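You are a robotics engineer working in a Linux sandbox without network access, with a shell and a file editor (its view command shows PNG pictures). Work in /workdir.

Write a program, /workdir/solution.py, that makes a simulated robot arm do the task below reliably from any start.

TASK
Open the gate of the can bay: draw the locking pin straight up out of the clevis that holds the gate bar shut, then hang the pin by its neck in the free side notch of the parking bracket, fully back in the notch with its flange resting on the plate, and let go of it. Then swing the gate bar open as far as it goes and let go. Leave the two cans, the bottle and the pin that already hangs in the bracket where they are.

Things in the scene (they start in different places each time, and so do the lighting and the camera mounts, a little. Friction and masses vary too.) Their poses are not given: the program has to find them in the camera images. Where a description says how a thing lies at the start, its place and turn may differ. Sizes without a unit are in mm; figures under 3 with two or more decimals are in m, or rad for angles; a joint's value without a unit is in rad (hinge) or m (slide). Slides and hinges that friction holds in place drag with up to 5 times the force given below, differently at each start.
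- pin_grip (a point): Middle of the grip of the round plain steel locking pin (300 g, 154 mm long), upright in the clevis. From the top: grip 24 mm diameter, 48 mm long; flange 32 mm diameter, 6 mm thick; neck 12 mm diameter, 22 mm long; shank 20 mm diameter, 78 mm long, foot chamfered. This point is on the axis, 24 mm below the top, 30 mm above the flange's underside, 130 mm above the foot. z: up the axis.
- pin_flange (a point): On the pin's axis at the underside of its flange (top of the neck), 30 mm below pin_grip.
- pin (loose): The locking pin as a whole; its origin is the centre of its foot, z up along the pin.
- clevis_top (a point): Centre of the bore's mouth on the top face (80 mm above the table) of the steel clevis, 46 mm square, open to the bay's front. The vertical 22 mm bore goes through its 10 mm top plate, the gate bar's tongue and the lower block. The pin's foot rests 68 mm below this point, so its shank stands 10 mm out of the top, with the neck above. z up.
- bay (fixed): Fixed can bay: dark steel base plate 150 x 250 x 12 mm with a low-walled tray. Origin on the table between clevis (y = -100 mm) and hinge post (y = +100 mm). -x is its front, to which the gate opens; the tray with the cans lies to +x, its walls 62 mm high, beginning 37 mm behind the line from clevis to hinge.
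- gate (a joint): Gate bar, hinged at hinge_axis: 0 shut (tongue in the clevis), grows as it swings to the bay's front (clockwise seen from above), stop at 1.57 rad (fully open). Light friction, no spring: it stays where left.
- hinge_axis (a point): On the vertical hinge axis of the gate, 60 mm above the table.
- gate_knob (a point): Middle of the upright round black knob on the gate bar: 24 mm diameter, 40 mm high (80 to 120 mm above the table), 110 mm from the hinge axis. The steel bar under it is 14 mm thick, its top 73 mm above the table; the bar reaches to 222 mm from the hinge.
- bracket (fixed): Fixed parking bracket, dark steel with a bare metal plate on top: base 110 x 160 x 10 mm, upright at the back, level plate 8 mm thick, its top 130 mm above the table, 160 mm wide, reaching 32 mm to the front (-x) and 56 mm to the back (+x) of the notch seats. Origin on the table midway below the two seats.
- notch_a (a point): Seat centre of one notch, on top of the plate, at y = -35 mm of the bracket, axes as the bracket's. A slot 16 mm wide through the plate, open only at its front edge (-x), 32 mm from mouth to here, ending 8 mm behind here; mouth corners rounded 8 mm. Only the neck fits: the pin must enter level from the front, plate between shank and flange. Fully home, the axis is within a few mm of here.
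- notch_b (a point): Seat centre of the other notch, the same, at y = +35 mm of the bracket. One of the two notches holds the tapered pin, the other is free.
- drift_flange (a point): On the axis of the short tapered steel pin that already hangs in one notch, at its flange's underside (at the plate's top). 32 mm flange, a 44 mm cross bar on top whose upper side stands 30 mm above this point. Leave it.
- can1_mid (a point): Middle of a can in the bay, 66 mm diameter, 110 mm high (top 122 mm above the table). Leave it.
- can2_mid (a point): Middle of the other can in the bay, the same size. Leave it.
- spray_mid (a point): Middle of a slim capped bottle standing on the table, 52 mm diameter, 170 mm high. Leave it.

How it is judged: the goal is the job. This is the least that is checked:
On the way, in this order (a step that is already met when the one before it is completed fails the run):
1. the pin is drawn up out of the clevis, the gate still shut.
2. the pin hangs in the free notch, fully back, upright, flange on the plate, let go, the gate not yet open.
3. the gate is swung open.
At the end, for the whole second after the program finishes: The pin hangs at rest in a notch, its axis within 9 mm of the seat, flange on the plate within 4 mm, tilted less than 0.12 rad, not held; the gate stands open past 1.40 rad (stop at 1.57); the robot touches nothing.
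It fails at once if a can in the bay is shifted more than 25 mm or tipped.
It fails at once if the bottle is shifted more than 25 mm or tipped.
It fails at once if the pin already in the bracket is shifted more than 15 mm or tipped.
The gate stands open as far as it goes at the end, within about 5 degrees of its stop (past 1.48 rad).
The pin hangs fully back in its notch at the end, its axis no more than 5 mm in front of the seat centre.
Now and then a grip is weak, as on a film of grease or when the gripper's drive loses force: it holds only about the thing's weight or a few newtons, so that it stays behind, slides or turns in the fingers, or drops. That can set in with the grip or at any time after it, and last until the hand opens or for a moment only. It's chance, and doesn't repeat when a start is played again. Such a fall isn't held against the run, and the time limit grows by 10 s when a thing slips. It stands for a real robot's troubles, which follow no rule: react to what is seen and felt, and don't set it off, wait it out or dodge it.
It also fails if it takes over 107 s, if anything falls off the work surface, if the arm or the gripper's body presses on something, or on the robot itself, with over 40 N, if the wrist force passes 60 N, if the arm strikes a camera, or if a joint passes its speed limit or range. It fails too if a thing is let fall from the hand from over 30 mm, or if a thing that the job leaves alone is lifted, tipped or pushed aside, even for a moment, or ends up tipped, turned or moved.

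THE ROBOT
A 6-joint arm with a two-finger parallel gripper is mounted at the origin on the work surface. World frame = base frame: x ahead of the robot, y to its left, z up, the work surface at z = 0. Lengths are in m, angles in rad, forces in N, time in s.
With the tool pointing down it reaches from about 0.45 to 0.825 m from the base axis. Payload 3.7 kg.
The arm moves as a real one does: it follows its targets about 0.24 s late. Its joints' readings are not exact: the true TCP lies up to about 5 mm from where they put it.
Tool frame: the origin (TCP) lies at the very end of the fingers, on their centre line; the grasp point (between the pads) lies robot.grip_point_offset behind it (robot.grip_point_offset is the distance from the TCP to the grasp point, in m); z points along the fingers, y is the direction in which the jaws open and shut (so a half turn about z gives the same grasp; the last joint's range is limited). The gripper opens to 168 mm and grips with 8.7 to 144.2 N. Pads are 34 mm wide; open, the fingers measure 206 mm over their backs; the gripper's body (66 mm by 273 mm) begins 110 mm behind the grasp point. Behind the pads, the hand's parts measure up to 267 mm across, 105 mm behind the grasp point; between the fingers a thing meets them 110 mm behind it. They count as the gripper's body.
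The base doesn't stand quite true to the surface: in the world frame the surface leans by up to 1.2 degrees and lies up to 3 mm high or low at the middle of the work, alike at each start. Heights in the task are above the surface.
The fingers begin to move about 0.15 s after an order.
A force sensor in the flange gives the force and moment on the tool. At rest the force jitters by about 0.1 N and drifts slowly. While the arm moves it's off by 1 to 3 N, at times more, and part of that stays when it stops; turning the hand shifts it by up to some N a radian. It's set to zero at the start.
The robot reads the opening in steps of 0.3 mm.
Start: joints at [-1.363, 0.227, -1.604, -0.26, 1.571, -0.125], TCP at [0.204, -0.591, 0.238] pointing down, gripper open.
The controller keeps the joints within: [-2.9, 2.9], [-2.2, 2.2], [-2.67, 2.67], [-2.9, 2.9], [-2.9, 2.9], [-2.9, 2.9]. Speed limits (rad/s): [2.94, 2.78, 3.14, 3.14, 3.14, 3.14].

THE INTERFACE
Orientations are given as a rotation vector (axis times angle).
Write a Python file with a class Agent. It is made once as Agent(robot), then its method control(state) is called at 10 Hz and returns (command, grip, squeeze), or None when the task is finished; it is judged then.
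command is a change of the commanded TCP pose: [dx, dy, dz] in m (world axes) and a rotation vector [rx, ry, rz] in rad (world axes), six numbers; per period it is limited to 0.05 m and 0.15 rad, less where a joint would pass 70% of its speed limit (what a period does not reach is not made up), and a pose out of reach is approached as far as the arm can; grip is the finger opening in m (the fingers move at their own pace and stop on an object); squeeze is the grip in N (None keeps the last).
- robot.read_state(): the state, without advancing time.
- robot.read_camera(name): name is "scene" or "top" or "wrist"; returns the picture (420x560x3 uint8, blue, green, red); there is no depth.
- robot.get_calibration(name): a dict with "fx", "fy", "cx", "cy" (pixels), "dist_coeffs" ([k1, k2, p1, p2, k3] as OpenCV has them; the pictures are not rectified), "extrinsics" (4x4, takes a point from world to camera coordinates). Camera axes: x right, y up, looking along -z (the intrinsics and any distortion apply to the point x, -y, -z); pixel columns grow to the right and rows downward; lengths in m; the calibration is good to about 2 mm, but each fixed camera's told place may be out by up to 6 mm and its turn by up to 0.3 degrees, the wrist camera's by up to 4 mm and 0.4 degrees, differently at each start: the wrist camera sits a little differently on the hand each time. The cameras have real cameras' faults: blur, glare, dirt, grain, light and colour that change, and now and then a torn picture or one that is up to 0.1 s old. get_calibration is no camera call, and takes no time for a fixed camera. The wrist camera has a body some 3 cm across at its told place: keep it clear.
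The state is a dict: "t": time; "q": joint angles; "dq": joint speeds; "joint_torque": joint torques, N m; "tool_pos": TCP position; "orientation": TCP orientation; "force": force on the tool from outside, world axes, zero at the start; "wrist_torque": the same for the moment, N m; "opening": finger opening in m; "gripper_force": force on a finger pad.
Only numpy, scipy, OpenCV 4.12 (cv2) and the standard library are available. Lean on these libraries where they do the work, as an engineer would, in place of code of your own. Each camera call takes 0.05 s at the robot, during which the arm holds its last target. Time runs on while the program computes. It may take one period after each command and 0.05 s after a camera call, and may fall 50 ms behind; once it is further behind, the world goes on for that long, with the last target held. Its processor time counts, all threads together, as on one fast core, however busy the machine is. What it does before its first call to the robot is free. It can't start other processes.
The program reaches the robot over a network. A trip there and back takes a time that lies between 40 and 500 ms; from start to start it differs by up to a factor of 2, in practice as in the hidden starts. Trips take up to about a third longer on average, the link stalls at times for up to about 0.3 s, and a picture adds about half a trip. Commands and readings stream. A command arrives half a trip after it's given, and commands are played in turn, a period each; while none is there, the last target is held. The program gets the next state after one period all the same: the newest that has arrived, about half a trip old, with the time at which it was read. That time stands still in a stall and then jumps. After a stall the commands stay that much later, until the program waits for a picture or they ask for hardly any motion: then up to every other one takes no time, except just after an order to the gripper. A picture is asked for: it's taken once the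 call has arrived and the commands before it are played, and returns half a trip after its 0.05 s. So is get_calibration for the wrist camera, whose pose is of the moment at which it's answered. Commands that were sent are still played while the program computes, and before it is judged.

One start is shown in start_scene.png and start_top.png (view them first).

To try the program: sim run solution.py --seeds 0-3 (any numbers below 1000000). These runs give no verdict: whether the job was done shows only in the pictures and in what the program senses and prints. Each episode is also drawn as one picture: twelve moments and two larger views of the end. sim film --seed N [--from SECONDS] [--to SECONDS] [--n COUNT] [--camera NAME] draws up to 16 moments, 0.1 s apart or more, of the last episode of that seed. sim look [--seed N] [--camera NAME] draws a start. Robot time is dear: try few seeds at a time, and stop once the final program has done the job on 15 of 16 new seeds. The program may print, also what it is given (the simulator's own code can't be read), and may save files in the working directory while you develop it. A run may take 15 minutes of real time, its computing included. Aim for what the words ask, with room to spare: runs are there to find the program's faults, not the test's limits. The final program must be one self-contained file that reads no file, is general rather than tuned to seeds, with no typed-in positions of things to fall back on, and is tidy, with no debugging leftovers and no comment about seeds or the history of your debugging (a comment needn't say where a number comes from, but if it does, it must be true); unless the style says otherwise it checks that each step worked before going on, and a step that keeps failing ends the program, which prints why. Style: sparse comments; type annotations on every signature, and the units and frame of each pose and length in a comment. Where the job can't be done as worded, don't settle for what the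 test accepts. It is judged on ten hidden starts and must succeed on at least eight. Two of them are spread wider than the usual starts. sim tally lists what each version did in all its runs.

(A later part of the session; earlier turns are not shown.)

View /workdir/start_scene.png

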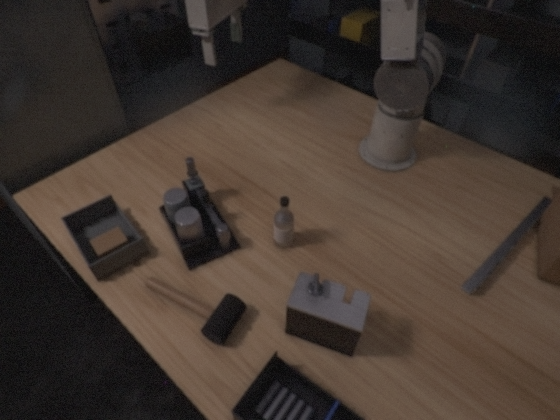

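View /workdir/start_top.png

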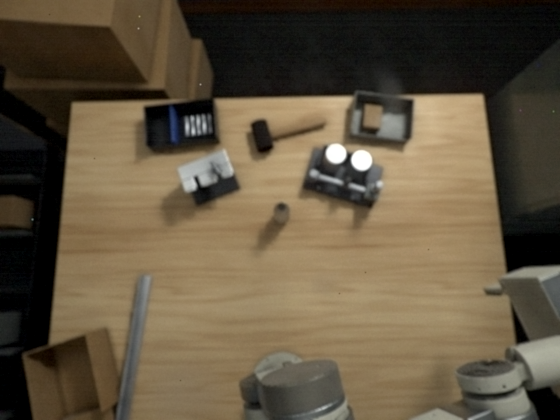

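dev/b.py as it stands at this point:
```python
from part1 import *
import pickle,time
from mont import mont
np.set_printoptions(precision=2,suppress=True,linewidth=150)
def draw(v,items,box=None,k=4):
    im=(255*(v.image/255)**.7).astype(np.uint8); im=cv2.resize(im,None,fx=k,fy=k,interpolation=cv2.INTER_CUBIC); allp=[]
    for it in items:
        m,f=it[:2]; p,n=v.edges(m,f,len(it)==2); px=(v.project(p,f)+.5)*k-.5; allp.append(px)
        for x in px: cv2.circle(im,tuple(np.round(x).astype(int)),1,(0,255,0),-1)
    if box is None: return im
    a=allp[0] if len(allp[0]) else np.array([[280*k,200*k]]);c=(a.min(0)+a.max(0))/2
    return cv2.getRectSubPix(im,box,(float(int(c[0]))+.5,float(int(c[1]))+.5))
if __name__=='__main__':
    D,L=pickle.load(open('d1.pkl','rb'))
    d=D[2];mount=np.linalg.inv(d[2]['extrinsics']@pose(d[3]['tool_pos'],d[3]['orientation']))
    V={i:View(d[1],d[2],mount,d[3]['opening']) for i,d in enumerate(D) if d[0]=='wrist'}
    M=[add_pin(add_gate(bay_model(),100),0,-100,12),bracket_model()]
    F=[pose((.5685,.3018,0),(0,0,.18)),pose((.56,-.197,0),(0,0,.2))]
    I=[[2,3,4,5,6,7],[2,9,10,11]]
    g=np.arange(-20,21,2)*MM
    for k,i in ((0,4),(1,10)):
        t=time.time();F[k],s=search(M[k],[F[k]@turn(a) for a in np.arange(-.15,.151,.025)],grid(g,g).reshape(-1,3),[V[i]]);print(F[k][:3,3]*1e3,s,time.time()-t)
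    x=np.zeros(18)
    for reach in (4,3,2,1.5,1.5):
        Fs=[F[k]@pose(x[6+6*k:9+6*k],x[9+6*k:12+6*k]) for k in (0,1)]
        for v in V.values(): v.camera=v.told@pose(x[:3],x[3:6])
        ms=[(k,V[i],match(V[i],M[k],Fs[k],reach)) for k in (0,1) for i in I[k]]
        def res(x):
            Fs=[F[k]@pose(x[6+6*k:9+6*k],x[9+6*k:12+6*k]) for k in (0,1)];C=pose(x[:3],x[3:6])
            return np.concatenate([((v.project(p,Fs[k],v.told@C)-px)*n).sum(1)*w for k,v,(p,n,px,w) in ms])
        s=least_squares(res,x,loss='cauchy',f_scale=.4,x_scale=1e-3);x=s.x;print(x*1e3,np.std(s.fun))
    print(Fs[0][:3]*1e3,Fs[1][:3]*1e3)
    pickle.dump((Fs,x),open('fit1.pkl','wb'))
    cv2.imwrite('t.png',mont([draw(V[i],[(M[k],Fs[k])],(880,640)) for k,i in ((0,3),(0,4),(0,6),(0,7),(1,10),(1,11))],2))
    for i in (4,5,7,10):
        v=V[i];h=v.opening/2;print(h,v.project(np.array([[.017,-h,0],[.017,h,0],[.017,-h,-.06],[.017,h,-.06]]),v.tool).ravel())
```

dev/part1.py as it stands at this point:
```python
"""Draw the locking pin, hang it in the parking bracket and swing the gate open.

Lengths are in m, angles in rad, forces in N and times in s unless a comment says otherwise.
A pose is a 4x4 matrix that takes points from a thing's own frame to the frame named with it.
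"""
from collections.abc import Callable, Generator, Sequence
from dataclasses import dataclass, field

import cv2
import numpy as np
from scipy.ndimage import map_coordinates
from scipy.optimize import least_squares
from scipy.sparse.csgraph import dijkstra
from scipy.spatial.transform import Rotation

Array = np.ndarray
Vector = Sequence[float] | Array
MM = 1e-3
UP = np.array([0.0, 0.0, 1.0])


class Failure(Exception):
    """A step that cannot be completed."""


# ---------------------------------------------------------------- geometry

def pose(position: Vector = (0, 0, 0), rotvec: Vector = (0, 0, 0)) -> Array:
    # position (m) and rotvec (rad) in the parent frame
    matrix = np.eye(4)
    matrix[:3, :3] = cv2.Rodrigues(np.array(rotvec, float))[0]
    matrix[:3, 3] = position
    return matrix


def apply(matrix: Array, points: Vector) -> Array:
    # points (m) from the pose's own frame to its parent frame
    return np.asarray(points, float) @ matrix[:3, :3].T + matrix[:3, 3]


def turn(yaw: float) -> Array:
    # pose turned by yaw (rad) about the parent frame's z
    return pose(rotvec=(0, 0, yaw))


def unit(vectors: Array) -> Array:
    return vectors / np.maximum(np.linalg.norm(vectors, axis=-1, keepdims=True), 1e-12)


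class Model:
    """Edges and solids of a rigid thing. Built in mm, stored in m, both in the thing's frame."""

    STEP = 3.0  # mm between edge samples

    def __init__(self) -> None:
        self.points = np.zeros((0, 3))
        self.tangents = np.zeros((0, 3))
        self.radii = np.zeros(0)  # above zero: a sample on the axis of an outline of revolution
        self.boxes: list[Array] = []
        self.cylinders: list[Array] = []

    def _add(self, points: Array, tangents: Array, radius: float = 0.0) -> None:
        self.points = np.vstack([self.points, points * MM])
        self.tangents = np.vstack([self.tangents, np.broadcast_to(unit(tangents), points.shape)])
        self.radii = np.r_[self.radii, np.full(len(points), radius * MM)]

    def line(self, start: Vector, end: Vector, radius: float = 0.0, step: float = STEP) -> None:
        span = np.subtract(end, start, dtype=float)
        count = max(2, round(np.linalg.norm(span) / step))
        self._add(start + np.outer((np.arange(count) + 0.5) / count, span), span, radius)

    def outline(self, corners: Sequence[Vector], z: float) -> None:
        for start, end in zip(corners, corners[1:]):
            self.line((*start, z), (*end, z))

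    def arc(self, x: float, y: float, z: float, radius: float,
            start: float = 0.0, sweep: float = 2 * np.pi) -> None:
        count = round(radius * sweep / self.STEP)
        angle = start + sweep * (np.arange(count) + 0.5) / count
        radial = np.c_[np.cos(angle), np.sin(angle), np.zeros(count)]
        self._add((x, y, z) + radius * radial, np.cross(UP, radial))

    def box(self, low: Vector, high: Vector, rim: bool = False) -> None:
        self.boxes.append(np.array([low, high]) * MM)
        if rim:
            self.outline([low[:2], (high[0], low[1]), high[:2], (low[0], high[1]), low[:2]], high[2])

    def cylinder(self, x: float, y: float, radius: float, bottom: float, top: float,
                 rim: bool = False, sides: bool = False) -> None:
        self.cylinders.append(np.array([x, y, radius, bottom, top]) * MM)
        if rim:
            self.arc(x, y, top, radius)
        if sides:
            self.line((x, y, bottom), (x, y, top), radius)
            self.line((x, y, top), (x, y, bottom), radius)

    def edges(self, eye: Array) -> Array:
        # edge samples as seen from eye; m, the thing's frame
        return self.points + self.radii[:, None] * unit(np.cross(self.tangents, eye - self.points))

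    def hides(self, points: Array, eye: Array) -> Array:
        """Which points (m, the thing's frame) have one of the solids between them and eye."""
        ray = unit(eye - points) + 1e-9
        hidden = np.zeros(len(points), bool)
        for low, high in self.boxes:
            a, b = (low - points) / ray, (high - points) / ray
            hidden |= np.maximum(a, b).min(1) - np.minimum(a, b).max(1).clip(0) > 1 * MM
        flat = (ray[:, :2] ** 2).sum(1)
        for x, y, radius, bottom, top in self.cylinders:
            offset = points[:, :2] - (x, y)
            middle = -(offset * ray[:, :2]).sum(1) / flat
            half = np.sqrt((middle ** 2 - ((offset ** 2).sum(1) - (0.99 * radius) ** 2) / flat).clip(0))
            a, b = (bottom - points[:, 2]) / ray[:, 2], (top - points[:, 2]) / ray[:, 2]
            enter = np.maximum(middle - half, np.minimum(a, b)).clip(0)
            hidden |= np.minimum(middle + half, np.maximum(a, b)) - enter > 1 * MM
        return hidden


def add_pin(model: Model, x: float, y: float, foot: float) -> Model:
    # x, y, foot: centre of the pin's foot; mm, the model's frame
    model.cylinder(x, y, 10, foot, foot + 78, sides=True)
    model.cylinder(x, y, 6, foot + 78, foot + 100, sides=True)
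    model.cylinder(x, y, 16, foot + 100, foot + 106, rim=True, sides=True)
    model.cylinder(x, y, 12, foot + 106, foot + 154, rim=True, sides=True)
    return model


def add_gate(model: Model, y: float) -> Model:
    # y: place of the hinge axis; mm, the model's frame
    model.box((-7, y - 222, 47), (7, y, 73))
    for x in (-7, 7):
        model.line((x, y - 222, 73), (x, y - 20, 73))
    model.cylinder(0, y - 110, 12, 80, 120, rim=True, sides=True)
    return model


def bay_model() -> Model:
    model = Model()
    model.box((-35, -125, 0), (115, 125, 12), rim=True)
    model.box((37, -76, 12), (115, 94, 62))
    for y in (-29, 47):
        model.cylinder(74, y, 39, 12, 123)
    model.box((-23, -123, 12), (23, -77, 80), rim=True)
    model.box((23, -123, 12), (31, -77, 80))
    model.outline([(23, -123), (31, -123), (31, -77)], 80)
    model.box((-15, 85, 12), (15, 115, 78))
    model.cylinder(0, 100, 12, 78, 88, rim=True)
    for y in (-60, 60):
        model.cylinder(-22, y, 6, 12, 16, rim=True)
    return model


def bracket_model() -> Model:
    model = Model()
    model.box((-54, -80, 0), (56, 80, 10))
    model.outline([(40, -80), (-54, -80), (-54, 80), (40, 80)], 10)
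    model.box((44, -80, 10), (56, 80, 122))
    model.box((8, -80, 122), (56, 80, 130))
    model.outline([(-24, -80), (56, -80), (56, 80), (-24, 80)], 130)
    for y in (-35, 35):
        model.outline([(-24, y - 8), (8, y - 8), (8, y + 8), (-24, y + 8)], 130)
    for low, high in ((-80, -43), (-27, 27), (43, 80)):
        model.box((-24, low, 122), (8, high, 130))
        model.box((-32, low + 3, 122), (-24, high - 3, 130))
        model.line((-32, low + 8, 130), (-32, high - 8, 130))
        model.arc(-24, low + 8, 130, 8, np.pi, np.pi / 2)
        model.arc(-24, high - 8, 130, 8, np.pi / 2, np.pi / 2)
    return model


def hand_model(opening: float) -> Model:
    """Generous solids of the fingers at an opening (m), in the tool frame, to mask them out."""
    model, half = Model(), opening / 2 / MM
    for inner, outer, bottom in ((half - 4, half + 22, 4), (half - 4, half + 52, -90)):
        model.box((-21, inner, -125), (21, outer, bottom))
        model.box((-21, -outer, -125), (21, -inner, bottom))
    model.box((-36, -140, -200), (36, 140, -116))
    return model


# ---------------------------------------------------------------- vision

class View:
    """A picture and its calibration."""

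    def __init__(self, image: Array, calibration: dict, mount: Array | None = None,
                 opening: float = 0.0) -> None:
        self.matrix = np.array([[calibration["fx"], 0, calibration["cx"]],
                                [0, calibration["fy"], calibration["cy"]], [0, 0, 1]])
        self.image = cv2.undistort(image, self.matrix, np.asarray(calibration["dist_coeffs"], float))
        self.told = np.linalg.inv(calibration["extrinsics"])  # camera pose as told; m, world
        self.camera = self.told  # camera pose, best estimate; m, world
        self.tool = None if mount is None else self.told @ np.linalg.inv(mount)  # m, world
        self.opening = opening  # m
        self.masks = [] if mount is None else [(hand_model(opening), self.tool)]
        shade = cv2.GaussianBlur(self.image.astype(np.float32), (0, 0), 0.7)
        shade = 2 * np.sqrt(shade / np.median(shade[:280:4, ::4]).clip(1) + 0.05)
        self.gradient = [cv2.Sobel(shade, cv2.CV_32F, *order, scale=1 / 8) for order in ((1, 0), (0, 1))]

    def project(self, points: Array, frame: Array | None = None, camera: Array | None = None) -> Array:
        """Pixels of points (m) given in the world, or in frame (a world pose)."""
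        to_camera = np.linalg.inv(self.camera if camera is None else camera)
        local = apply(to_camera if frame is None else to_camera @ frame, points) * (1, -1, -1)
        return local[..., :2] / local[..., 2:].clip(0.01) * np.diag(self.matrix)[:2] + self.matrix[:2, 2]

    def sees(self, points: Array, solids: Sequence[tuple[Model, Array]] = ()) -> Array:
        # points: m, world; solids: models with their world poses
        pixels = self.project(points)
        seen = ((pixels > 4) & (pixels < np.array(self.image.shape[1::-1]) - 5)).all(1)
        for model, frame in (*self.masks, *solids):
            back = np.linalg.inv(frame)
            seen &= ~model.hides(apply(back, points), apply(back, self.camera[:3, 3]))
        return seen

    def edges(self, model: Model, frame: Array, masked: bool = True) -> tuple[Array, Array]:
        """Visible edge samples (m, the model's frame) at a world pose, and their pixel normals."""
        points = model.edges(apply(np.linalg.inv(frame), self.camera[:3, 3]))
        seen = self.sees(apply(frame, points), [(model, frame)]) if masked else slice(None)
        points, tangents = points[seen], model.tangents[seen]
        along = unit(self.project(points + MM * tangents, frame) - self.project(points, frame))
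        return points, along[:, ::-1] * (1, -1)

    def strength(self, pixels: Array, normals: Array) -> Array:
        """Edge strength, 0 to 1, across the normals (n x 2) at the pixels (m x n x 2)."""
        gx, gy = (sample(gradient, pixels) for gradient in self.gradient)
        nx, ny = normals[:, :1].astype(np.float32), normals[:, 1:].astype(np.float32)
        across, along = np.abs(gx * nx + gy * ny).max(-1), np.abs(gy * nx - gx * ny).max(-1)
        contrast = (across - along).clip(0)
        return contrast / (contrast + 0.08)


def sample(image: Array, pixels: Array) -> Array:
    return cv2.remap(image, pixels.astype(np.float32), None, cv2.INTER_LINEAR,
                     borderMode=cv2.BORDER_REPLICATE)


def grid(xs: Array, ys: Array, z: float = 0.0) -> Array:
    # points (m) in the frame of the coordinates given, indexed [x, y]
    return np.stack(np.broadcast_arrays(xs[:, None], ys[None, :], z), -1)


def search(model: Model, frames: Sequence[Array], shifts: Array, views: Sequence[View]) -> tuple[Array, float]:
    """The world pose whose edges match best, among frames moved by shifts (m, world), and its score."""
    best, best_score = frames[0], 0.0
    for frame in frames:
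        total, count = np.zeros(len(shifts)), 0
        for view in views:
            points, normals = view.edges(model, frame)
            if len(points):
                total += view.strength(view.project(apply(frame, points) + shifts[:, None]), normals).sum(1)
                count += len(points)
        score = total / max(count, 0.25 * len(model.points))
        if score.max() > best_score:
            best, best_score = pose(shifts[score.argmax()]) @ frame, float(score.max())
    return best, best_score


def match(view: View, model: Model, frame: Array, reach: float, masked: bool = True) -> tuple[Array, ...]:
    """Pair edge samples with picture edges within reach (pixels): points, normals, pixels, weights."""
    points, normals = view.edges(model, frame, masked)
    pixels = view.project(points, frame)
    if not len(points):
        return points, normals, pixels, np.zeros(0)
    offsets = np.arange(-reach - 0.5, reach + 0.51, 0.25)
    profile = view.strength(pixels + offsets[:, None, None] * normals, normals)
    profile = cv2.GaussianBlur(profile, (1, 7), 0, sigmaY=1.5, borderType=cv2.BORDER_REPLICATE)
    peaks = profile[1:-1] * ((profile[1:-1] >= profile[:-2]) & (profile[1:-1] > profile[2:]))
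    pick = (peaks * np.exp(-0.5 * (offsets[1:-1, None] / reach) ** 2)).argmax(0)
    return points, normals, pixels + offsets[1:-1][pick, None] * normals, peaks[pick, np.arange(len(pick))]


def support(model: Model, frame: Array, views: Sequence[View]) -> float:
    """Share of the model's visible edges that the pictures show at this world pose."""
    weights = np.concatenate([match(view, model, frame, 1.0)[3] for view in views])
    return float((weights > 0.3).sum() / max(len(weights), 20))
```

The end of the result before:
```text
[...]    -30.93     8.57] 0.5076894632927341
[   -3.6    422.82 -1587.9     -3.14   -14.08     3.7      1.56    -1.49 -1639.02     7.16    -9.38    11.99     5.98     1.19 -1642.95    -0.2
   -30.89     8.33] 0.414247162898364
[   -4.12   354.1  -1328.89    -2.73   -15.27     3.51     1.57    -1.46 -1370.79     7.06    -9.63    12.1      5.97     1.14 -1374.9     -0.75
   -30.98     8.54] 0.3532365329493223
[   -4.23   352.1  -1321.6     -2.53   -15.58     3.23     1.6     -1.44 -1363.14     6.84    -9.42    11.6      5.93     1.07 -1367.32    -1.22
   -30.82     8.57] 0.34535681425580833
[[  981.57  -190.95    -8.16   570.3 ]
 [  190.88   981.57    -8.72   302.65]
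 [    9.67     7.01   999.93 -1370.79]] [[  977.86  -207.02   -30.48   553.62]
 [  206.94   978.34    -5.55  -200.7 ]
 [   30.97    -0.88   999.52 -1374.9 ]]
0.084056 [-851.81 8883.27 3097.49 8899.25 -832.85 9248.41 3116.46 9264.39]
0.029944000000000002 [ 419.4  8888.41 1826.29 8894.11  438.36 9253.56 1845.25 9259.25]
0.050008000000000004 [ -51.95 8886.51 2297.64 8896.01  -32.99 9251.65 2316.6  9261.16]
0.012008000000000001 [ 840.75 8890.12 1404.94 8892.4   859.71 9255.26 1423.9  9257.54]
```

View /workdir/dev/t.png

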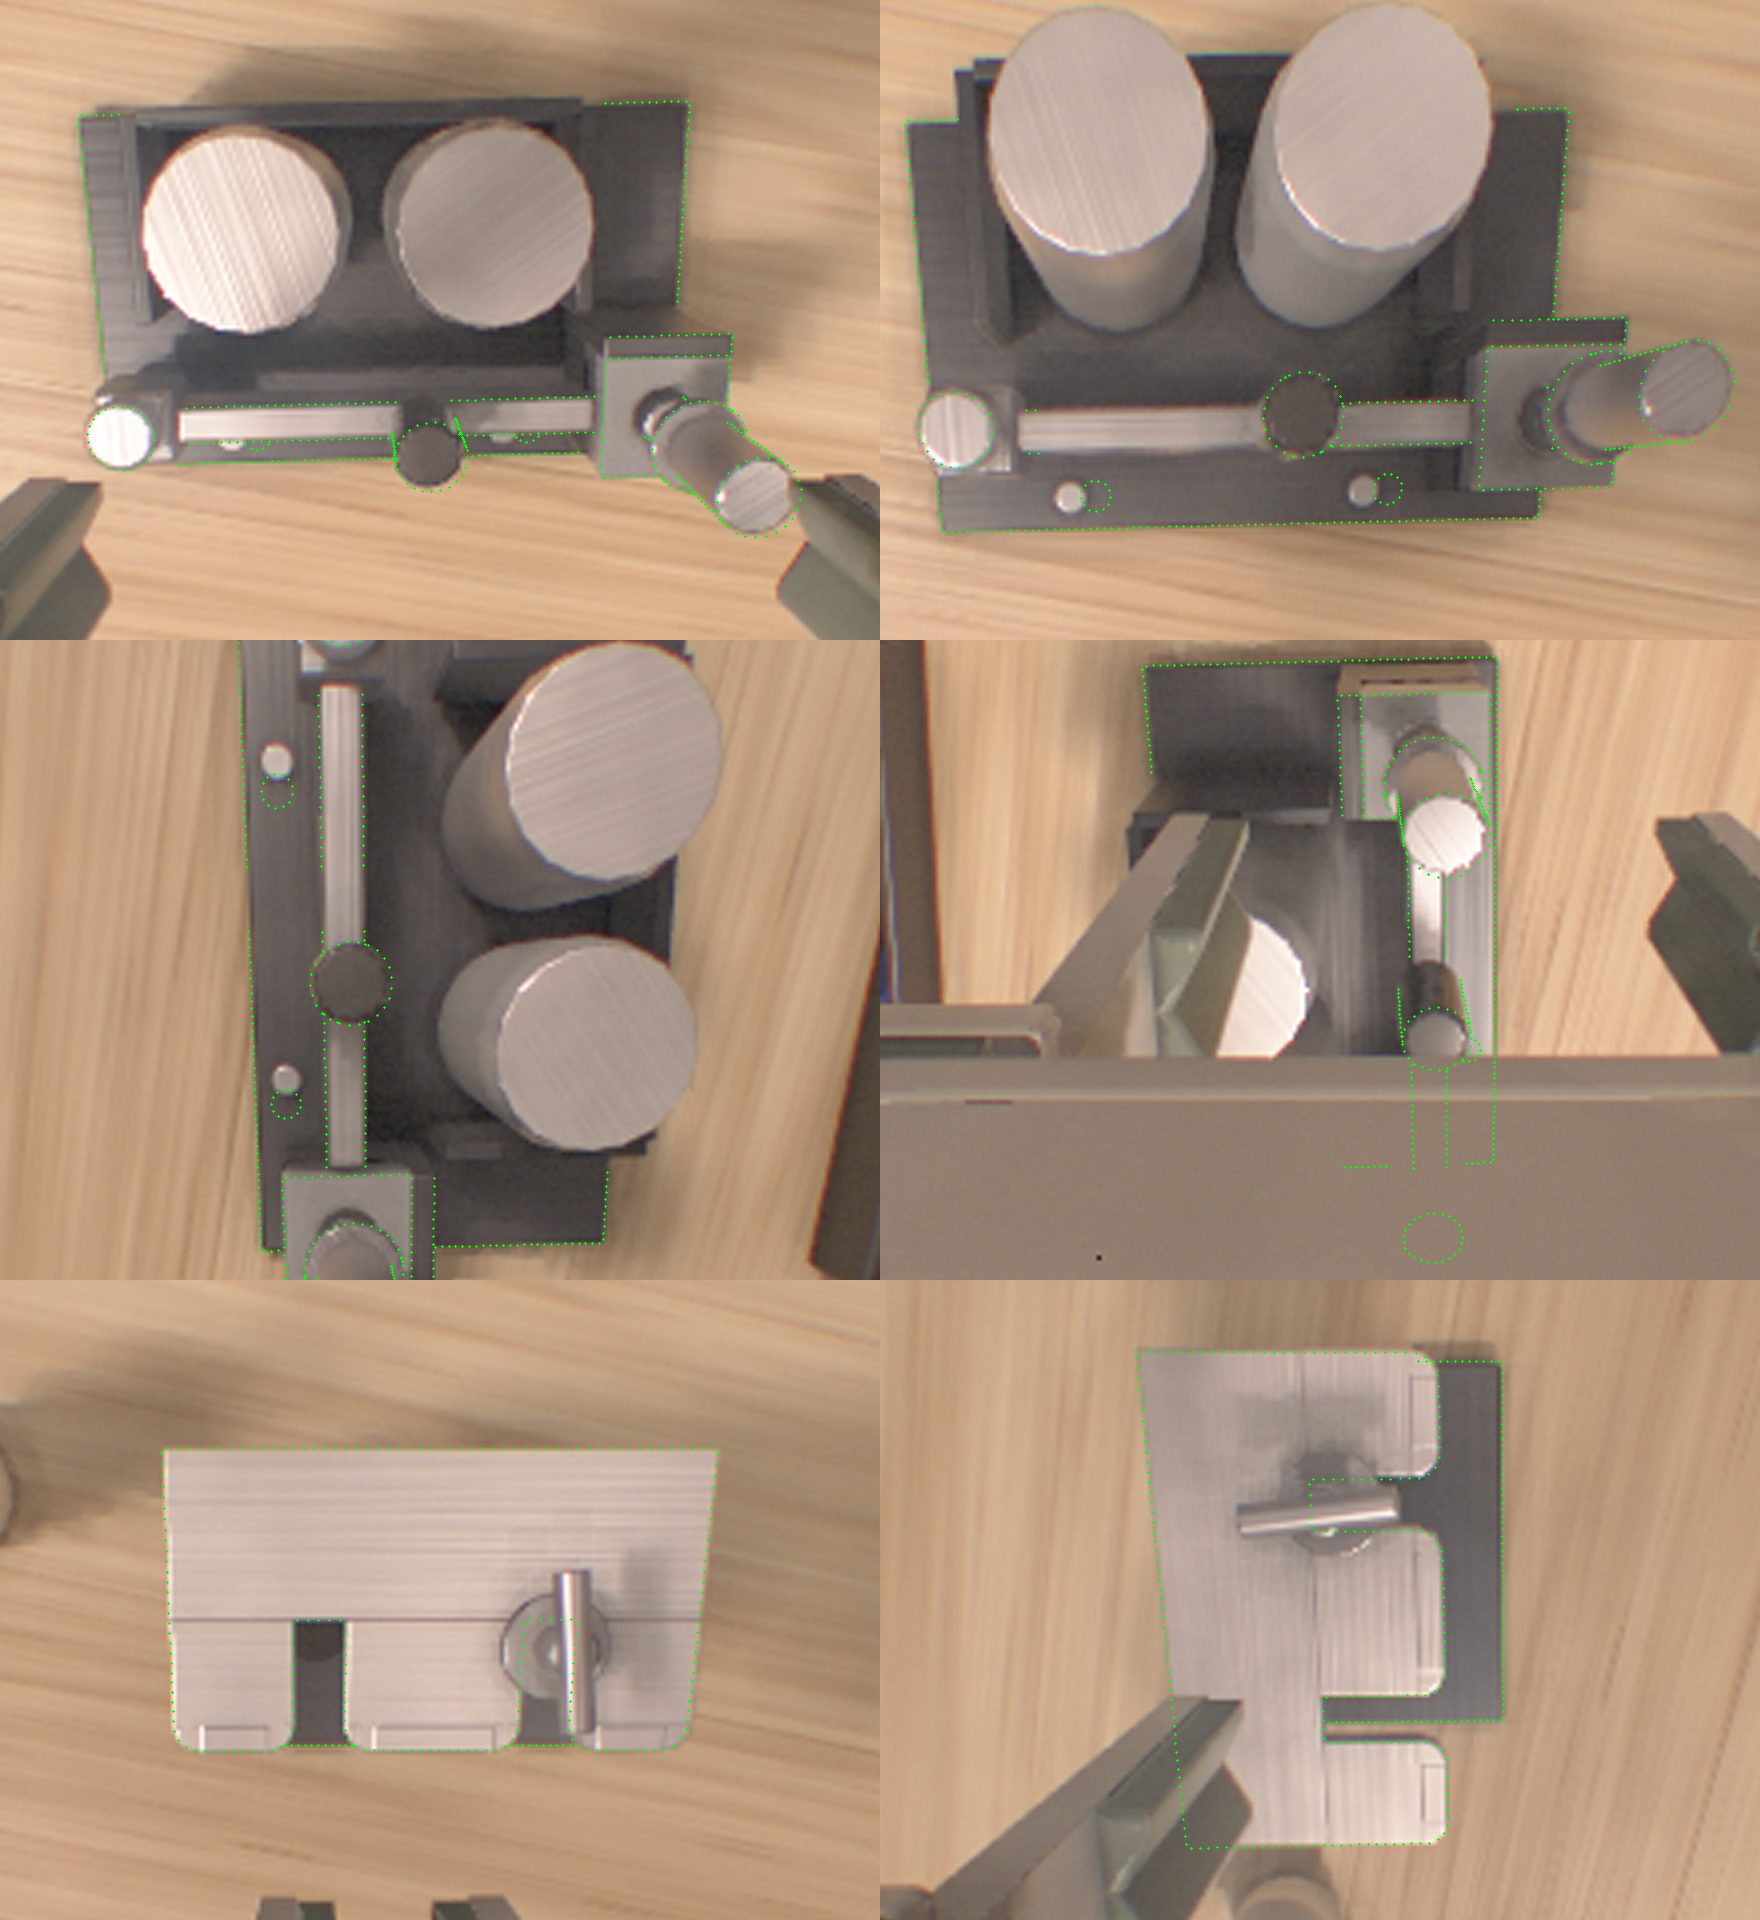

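```bash
cd /workdir/dev; sed -i 's/for y in (-60, 60):/for y in (-50, 70):/; s/(-54, -80, 0), (56, 80, 10)/(-50, -80, 0), (60, 80, 10), rim=True/; /(40, -80), (-54, -80)/d; s/cylinder(-22, y, 6, 12, 16/cylinder(-22, y, 6.5, 12, 16/' part1.py
python3 - <<'E'
s=open('b.py').read()
s=s.replace("for k,v,(p,n,px,w) in ms])","for k,v,(p,n,px,w) in ms]+[np.repeat(x[:6]/np.repeat([.002,.004],3),25)/5])")
s=s.replace("    cv2.imwrite('t.png'","    0 and cv2.imwrite('t.png'")
s+='''
    ims=[]
    for i in (4,10):
      v=V[i];h=v.opening/2*1e3
      for sg in (-1,1):
        m=Model();m.line((17,sg*h,0),(17,sg*(h+19),0),step=1);m.line((17,sg*h,0),(17,sg*h,-60));m.line((17,sg*(h+19),0),(17,sg*(h+19),-100))
        ims.append(draw(v,[(m,v.tool,0)],(800,560),8))
    cv2.imwrite('t.png',mont(ims,2))
    for k in (0,1):
      for i in I[k]:
        v=V[i];p,n,px,w=match(v,M[k],Fs[k],2)
        s=least_squares(lambda x:((v.project(p,Fs[k]@pose(x[:3],(0,0,x[3])))-px)*n).sum(1)*w,np.zeros(4),loss='cauchy',f_scale=.4,x_scale=1e-3);print(k,i,s.x*1e3,support(M[k],Fs[k],[v]))
'''
open('b.py','w').write(s)
E
python3 b.py
```

View /workdir/dev/t.png

```text
[568.5 303.8   0. ] 0.5199687318031833 0.5557034015655518
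[ 548. -203.    0.] 0.6051171692123127 0.30592823028564453
[ -3.34   2.27   0.45  -2.77 -11.36   2.67   1.47  -1.17   3.93   7.43  -8.77  10.62   2.36   1.19   0.09   1.04  -4.3    6.74] 0.6481508240555476
[ -3.41   2.27   0.45  -2.78 -11.66   2.91   1.49  -1.24   4.06   8.74  -8.86  11.07   2.58   1.22   0.04   1.    -5.81   7.35] 0.4768677858485306
[ -3.72   2.22   0.44  -2.73 -12.56   2.9    1.49  -1.28   4.15   8.39  -9.14  11.12   2.51   1.16   0.07   0.1   -5.32   7.54] 0.41530571266365374
[ -4.22   2.04   0.42  -2.27 -13.91   2.74   1.49  -1.27   4.46   7.89  -9.32  11.17   2.5    1.15   0.13  -0.37  -5.42   7.9 ] 0.36501451164744114
[ -4.44   2.     0.42  -2.2  -14.51   2.7    1.49  -1.26   4.55   7.5   -9.36  11.23   2.45   1.08   0.19  -1.17  -5.06   7.97] 0.35493704018028427
[[ 981.75 -190.03   -7.7   570.2 ]
 [ 189.96  981.75   -9.47  302.82]
 [   9.36    7.83  999.93    4.46]] [[ 978.45 -206.4    -5.38  550.22]
 [ 206.4   978.47   -0.74 -201.38]
 [   5.41   -0.39  999.99    0.13]]
0.084056 [211.55 223.34 381.57 223.76 189.79 249.06 416.32 249.28]
0.029944000000000002 [266.65 223.48 327.21 223.63 263.36 249.13 344.05 249.21]
0.050008000000000004 [246.26 223.43 347.41 223.68 236.15 249.1  370.92 249.24]
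0.012008000000000001 [284.83 223.53 309.12 223.59 287.6  249.15 319.96 249.19]
0 2 [-0.66  1.14 -4.72 -4.5 ] 0.7632183908045977
0 3 [-0.25  0.11  0.39 -0.09] 0.8136363636363636
0 4 [ 0.01  0.31 -0.16  1.54] 0.8202479338842975
0 5 [ 0.61 -0.53 -1.37 -7.89] 0.7668269230769231
0 6 [ 0.17  0.14 -0.22 -0.37] 0.861244019138756
0 7 [ 0.93  0.03 -0.16 -9.87] 0.803448275862069
1 2 [0.92 1.84 2.49 2.88] 0.9381818181818182
1 9 [ 0.22  0.08  0.89 -1.47] 0.9514563106796117
1 10 [-0.22 -0.14  0.48 -1.41] 0.9307359307359307
1 11 [ 0.04 -0.5   1.34  0.89] 0.9018181818181819
```

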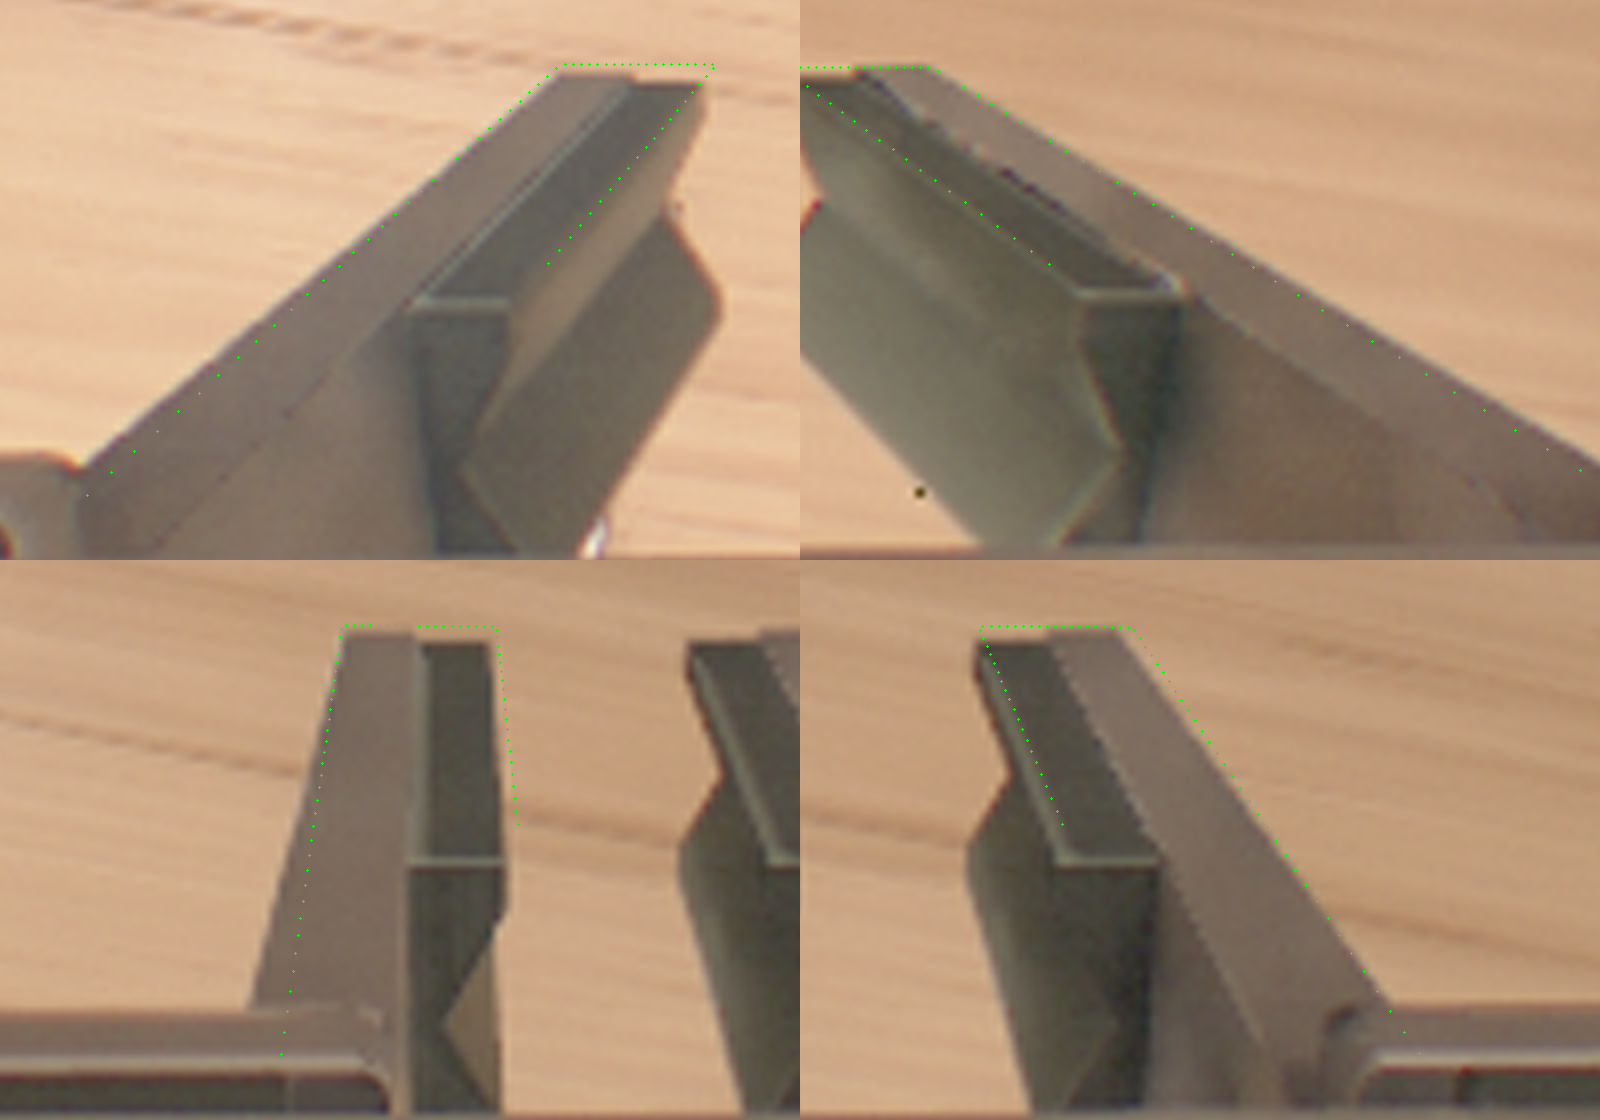

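```bash
cd /workdir/dev; cat > c.py <<'E'
from b import *
D,L=pickle.load(open('d1.pkl','rb'));Fs,x=pickle.load(open('fit1.pkl','rb'))
d=D[2];mount=np.linalg.inv(d[2]['extrinsics']@pose(d[3]['tool_pos'],d[3]['orientation']))
V=[View(D[i][1],D[i][2],mount,D[i][3]['opening']) for i in (4,5,10)]
for v in V: v.camera=v.told@pose(x[:3],x[3:6])
lines={'tip':((16,10,0),(16,19,0)),'padtip':((16,0,-2),(16,9,-2)),'outer':((16,19,0),(16,21,-60)),'v1':((12,0,-2),(0,6,-2)),'v2':((0,6,-2),(-12,0,-2)),'rear':((-16,0,-4),(-16,0,-45))}
for nm,(a,b) in lines.items():
  for v in V:
    h=v.opening/2*1e3;o=[]
    for sg in (-1,1):
      m=Model();m.line((a[0],sg*(h+a[1]),a[2]),(b[0],sg*(h+b[1]),b[2]),step=np.linalg.norm(np.subtract(a,b))/5)
      p,n,px,w=match(v,m,v.tool,3,False);o.append(sg*((px-v.project(p,v.tool))*n).sum(1))
    print(nm,round(h),*o,n[0])
E
python3 c.py
cat > d.py <<'E'
from b import *
import copy,glob
cal=pickle.load(open('cal0.pkl','rb'))['top']
def thin(m,k):
    m=copy.copy(m);m.points,m.tangents,m.radii=m.points[::k],m.tangents[::k],m.radii[::k];return m
def find(model,v):
    spots=grid(np.arange(.3,.85,.008),np.arange(-.6,.6,.008))
    grey=sample(v.image.max(2),v.project(spots))
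    near=cv2.erode(grey,np.ones((11,11)))<.65*cv2.medianBlur(grey,61)
    spots=spots[near&(np.linalg.norm(spots,axis=2)<.85)&(np.linalg.norm(spots,axis=2)>.4)]
    m=thin(model,4);cells=np.unique(spots//.2,axis=0,return_inverse=True)[1];c=[]
    for k in np.unique(cells):
        s=spots[cells==k];mid=s.mean(0)
        c.append(search(m,[pose(mid,(0,0,a)) for a in np.arange(-1.1,1.11,.1)],s-mid,[v]))
    c.sort(key=lambda a:-a[1]);g=np.arange(-6,7,2)*MM
    c=[search(model,[f@turn(a) for a in np.arange(-.075,.08,.025)],grid(g,g).reshape(-1,3),[v]) for f,_ in c[:4]];c.sort(key=lambda a:-a[1])
    return c[0][0],c[0][1],[s for f,s in c if np.linalg.norm(f[:3,3]-c[0][0][:3,3])>.02][:1]
bay=add_gate(bay_model(),100)
for y in (-29,47): bay.arc(74,y,123,33)
br=bracket_model();ims=[]
for s in range(40):
    v=View(cv2.imread(f'top/{s}.png'),cal);t=time.time()
    a=find(bay,v);b=find(br,v);print(s,a[0][:2,3],np.array([a[1],*a[2]]),b[0][:2,3],np.array([b[1],*b[2]]),round(time.time()-t,2))
    im=v.image.copy()
    for m,f in((bay,a[0]),(br,b[0])):
        px=np.round(v.project(v.edges(thin(m,3),f)[0],f)).astype(int);im[px[:,1],px[:,0]]=(0,255,0)
    ims.append(im[80:280,110:450])
cv2.imwrite('t.png',mont(ims,5))
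E
OMP_NUM_THREADS=1 python3 d.py
```

View /workdir/dev/t.png

```text
tip 84 [-1.   -0.25 -0.25 -0.25 -0.  ] [0.5  0.75 1.   1.   1.  ] [ 0. -1.]
tip 30 [-0.75 -0.25 -0.   -0.25 -0.  ] [0.5 0.5 0.5 0.5 0.5] [ 0. -1.]
tip 12 [-0.25 -0.    0.25 -0.    0.5 ] [0.5 0.5 0.5 0.5 1.5] [ 0. -1.]
padtip 84 [ 0.25 -0.25 -0.5  -0.75 -0.75] [0.75 0.5  0.25 0.25 0.25] [ 0. -1.]
padtip 30 [ 2.25 -0.25 -0.5  -0.5  -0.5 ] [0.25 0.   0.   0.   0.25] [ 0. -1.]
padtip 12 [ 1.   -0.25 -0.5  -0.5  -0.25] [ 0.   -0.25 -0.25 -0.25 -0.25] [ 0. -1.]
outer 84 [-0.    0.25  0.25  0.25  0.25] [0.75 0.75 0.75 0.75 0.75] [ 0.51 -0.86]
outer 30 [-0.    0.25  0.25  0.5   0.5 ] [-0.75 -0.75 -0.75 -1.   -1.25] [ 0.71 -0.71]
outer 12 [-0.25 -0.25 -0.   -0.   -0.  ] [-1.25 -1.5  -1.75 -1.75 -2.  ] [ 0.79 -0.61]
v1 84 [1.5  1.   1.   1.   1.25] [0.25 0.25 0.25 0.25 0.75] [ 0.93 -0.37]
v1 30 [ 1.    0.25 -0.75 -1.5  -2.5 ] [0.25 0.   0.   0.   0.75] [ 0.91 -0.42]
v1 12 [-0.25 -1.5   3.25  3.25  3.25] [-1.   -1.5  -1.75 -2.   -2.25] [ 0.9  -0.44]
v2 84 [1.25 1.75 1.75 1.5  1.5 ] [ 0.    0.    0.   -0.25 -0.25] [0.83 0.55]
v2 30 [-2.   -0.5   0.75  1.    1.  ] [-0.75 -0.5  -0.5  -0.5  -0.5 ] [0.86 0.52]
v2 12 [-2.    3.25 -0.25  3.25 -1.75] [-0.5  -0.5  -0.5  -0.5  -0.75] [0.86 0.5 ]
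rear 84 [1.25 1.25 1.5  1.75 1.75] [0.75 1.   1.   1.   1.  ] [ 0.73 -0.69]
rear 30 [1.25 1.25 1.25 1.5  1.75] [0.   0.25 0.25 0.25 0.25] [ 0.91 -0.41]
rear 12 [-1.25  0.5   1.    0.75  1.  ] [-0.5  -0.5  -0.5  -0.5  -0.75] [ 0.96 -0.28]
0 [0.57 0.3 ] [0.48 0.29] [ 0.54 -0.2 ] [0.63 0.34] 3.06
1 [ 0.55 -0.22] [0.54 0.27] [0.6  0.36] [0.55 0.36] 3.38
2 [0.56 0.21] [0.59 0.3 ] [ 0.57 -0.16] [0.58 0.39] 3.37
3 [ 0.52 -0.19] [0.54 0.28] [0.5 0.3] [0.6  0.36] 3.42
4 [0.55 0.28] [0.61 0.33] [ 0.49 -0.18] [0.64 0.42] 3.11
5 [ 0.62 -0.26] [0.52 0.27] [0.63 0.24] [0.54 0.33] 3.24
6 [0.52 0.18] [0.59 0.3 ] [ 0.47 -0.13] [0.62 0.43] 3.1
7 [ 0.43 -0.15] [0.6  0.41] [0.51 0.32] [0.64 0.46] 3.95
8 [0.55 0.28] [0.6  0.32] [ 0.47 -0.13] [0.66 0.39] 3.42
9 [ 0.47 -0.11] [0.55 0.27] [0.51 0.19] [0.51 0.35] 3.07
10 [0.49 0.14] [0.58 0.34] [ 0.6  -0.19] [0.58 0.41] 3.21
11 [0.6  0.14] [0.42 0.2 ] [ 0.5  -0.34] [0.4  0.27] 2.51
12 [ 0.55 -0.29] [0.57 0.28] [0.59 0.3 ] [0.67 0.35] 3.23
13 [ 0.62 -0.25] [0.53 0.27] [0.64 0.24] [0.58 0.33] 3.37
14 [ 0.48 -0.18] [0.5  0.34] [0.49 0.14] [0.6 0.4] 3.28
15 [0.5  0.19] [0.58 0.34] [ 0.52 -0.26] [0.61 0.46] 3.59
16 [ 0.59 -0.3 ] [0.57 0.32] [0.6  0.24] [0.61 0.45] 3.89
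17 [0.59 0.17] [0.53 0.28] [ 0.54 -0.2 ] [0.59 0.34] 3.15
18 [ 0.53 -0.26] [0.56 0.28] [0.61 0.18] [0.57 0.33] 3.26
19 [ 0.53 -0.15] [0.55 0.32] [0.53 0.17] [0.65 0.38] 3.27
20 [ 0.49 -0.22] [0.52 0.3 ] [0.62 0.14] [0.55 0.38] 3.61
21 [0.53 0.17] [0.55 0.33] [ 0.53 -0.31] [0.56 0.39] 3.53
22 [ 0.56 -0.31] [0.56 0.31] [0.58 0.25] [0.67 0.35] 3.77
23 [0.48 0.21] [0.59 0.28] [ 0.55 -0.2 ] [0.61 0.38] 3.47
24 [ 0.49 -0.27] [0.58 0.32] [0.62 0.16] [0.66 0.39] 3.64
25 [0.49 0.23] [0.57 0.31] [ 0.62 -0.22] [0.6  0.35] 3.5
26 [0.49 0.23] [0.6  0.32] [ 0.52 -0.35] [0.67 0.38] 3.21
27 [ 0.5  -0.23] [0.56 0.33] [0.6  0.09] [0.63 0.36] 3.56
28 [0.48 0.34] [0.59 0.37] [ 0.55 -0.31] [0.66 0.44] 4.09
29 [0.5  0.11] [0.59 0.35] [ 0.45 -0.23] [0.61 0.44] 3.66
30 [0.47 0.11] [0.64 0.3 ] [ 0.51 -0.17] [0.63 0.39] 3.05
31 [ 0.58 -0.24] [0.57 0.32] [0.6  0.13] [0.55 0.41] 3.23
32 [ 0.56 -0.3 ] [0.54 0.26] [0.62 0.27] [0.58 0.31] 3.01
33 [ 0.67 -0.2 ] [0.55 0.28] [0.63 0.29] [0.59 0.33] 2.89
34 [0.52 0.14] [0.58 0.36] [ 0.56 -0.33] [0.67 0.5 ] 3.7
35 [ 0.53 -0.34] [0.55 0.3 ] [0.48 0.31] [0.63 0.34] 3.49
36 [0.48 0.18] [0.53 0.27] [ 0.59 -0.12] [0.59 0.4 ] 3.12
37 [ 0.58 -0.18] [0.53 0.26] [ 0.61 -0.12] [0.37 0.33] 2.73
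38 [0.63 0.21] [0.55 0.3 ] [ 0.58 -0.27] [0.65 0.4 ] 3.52
39 [ 0.55 -0.16] [0.49 0.3 ] [0.45 0.29] [0.64 0.4 ] 2.8
```

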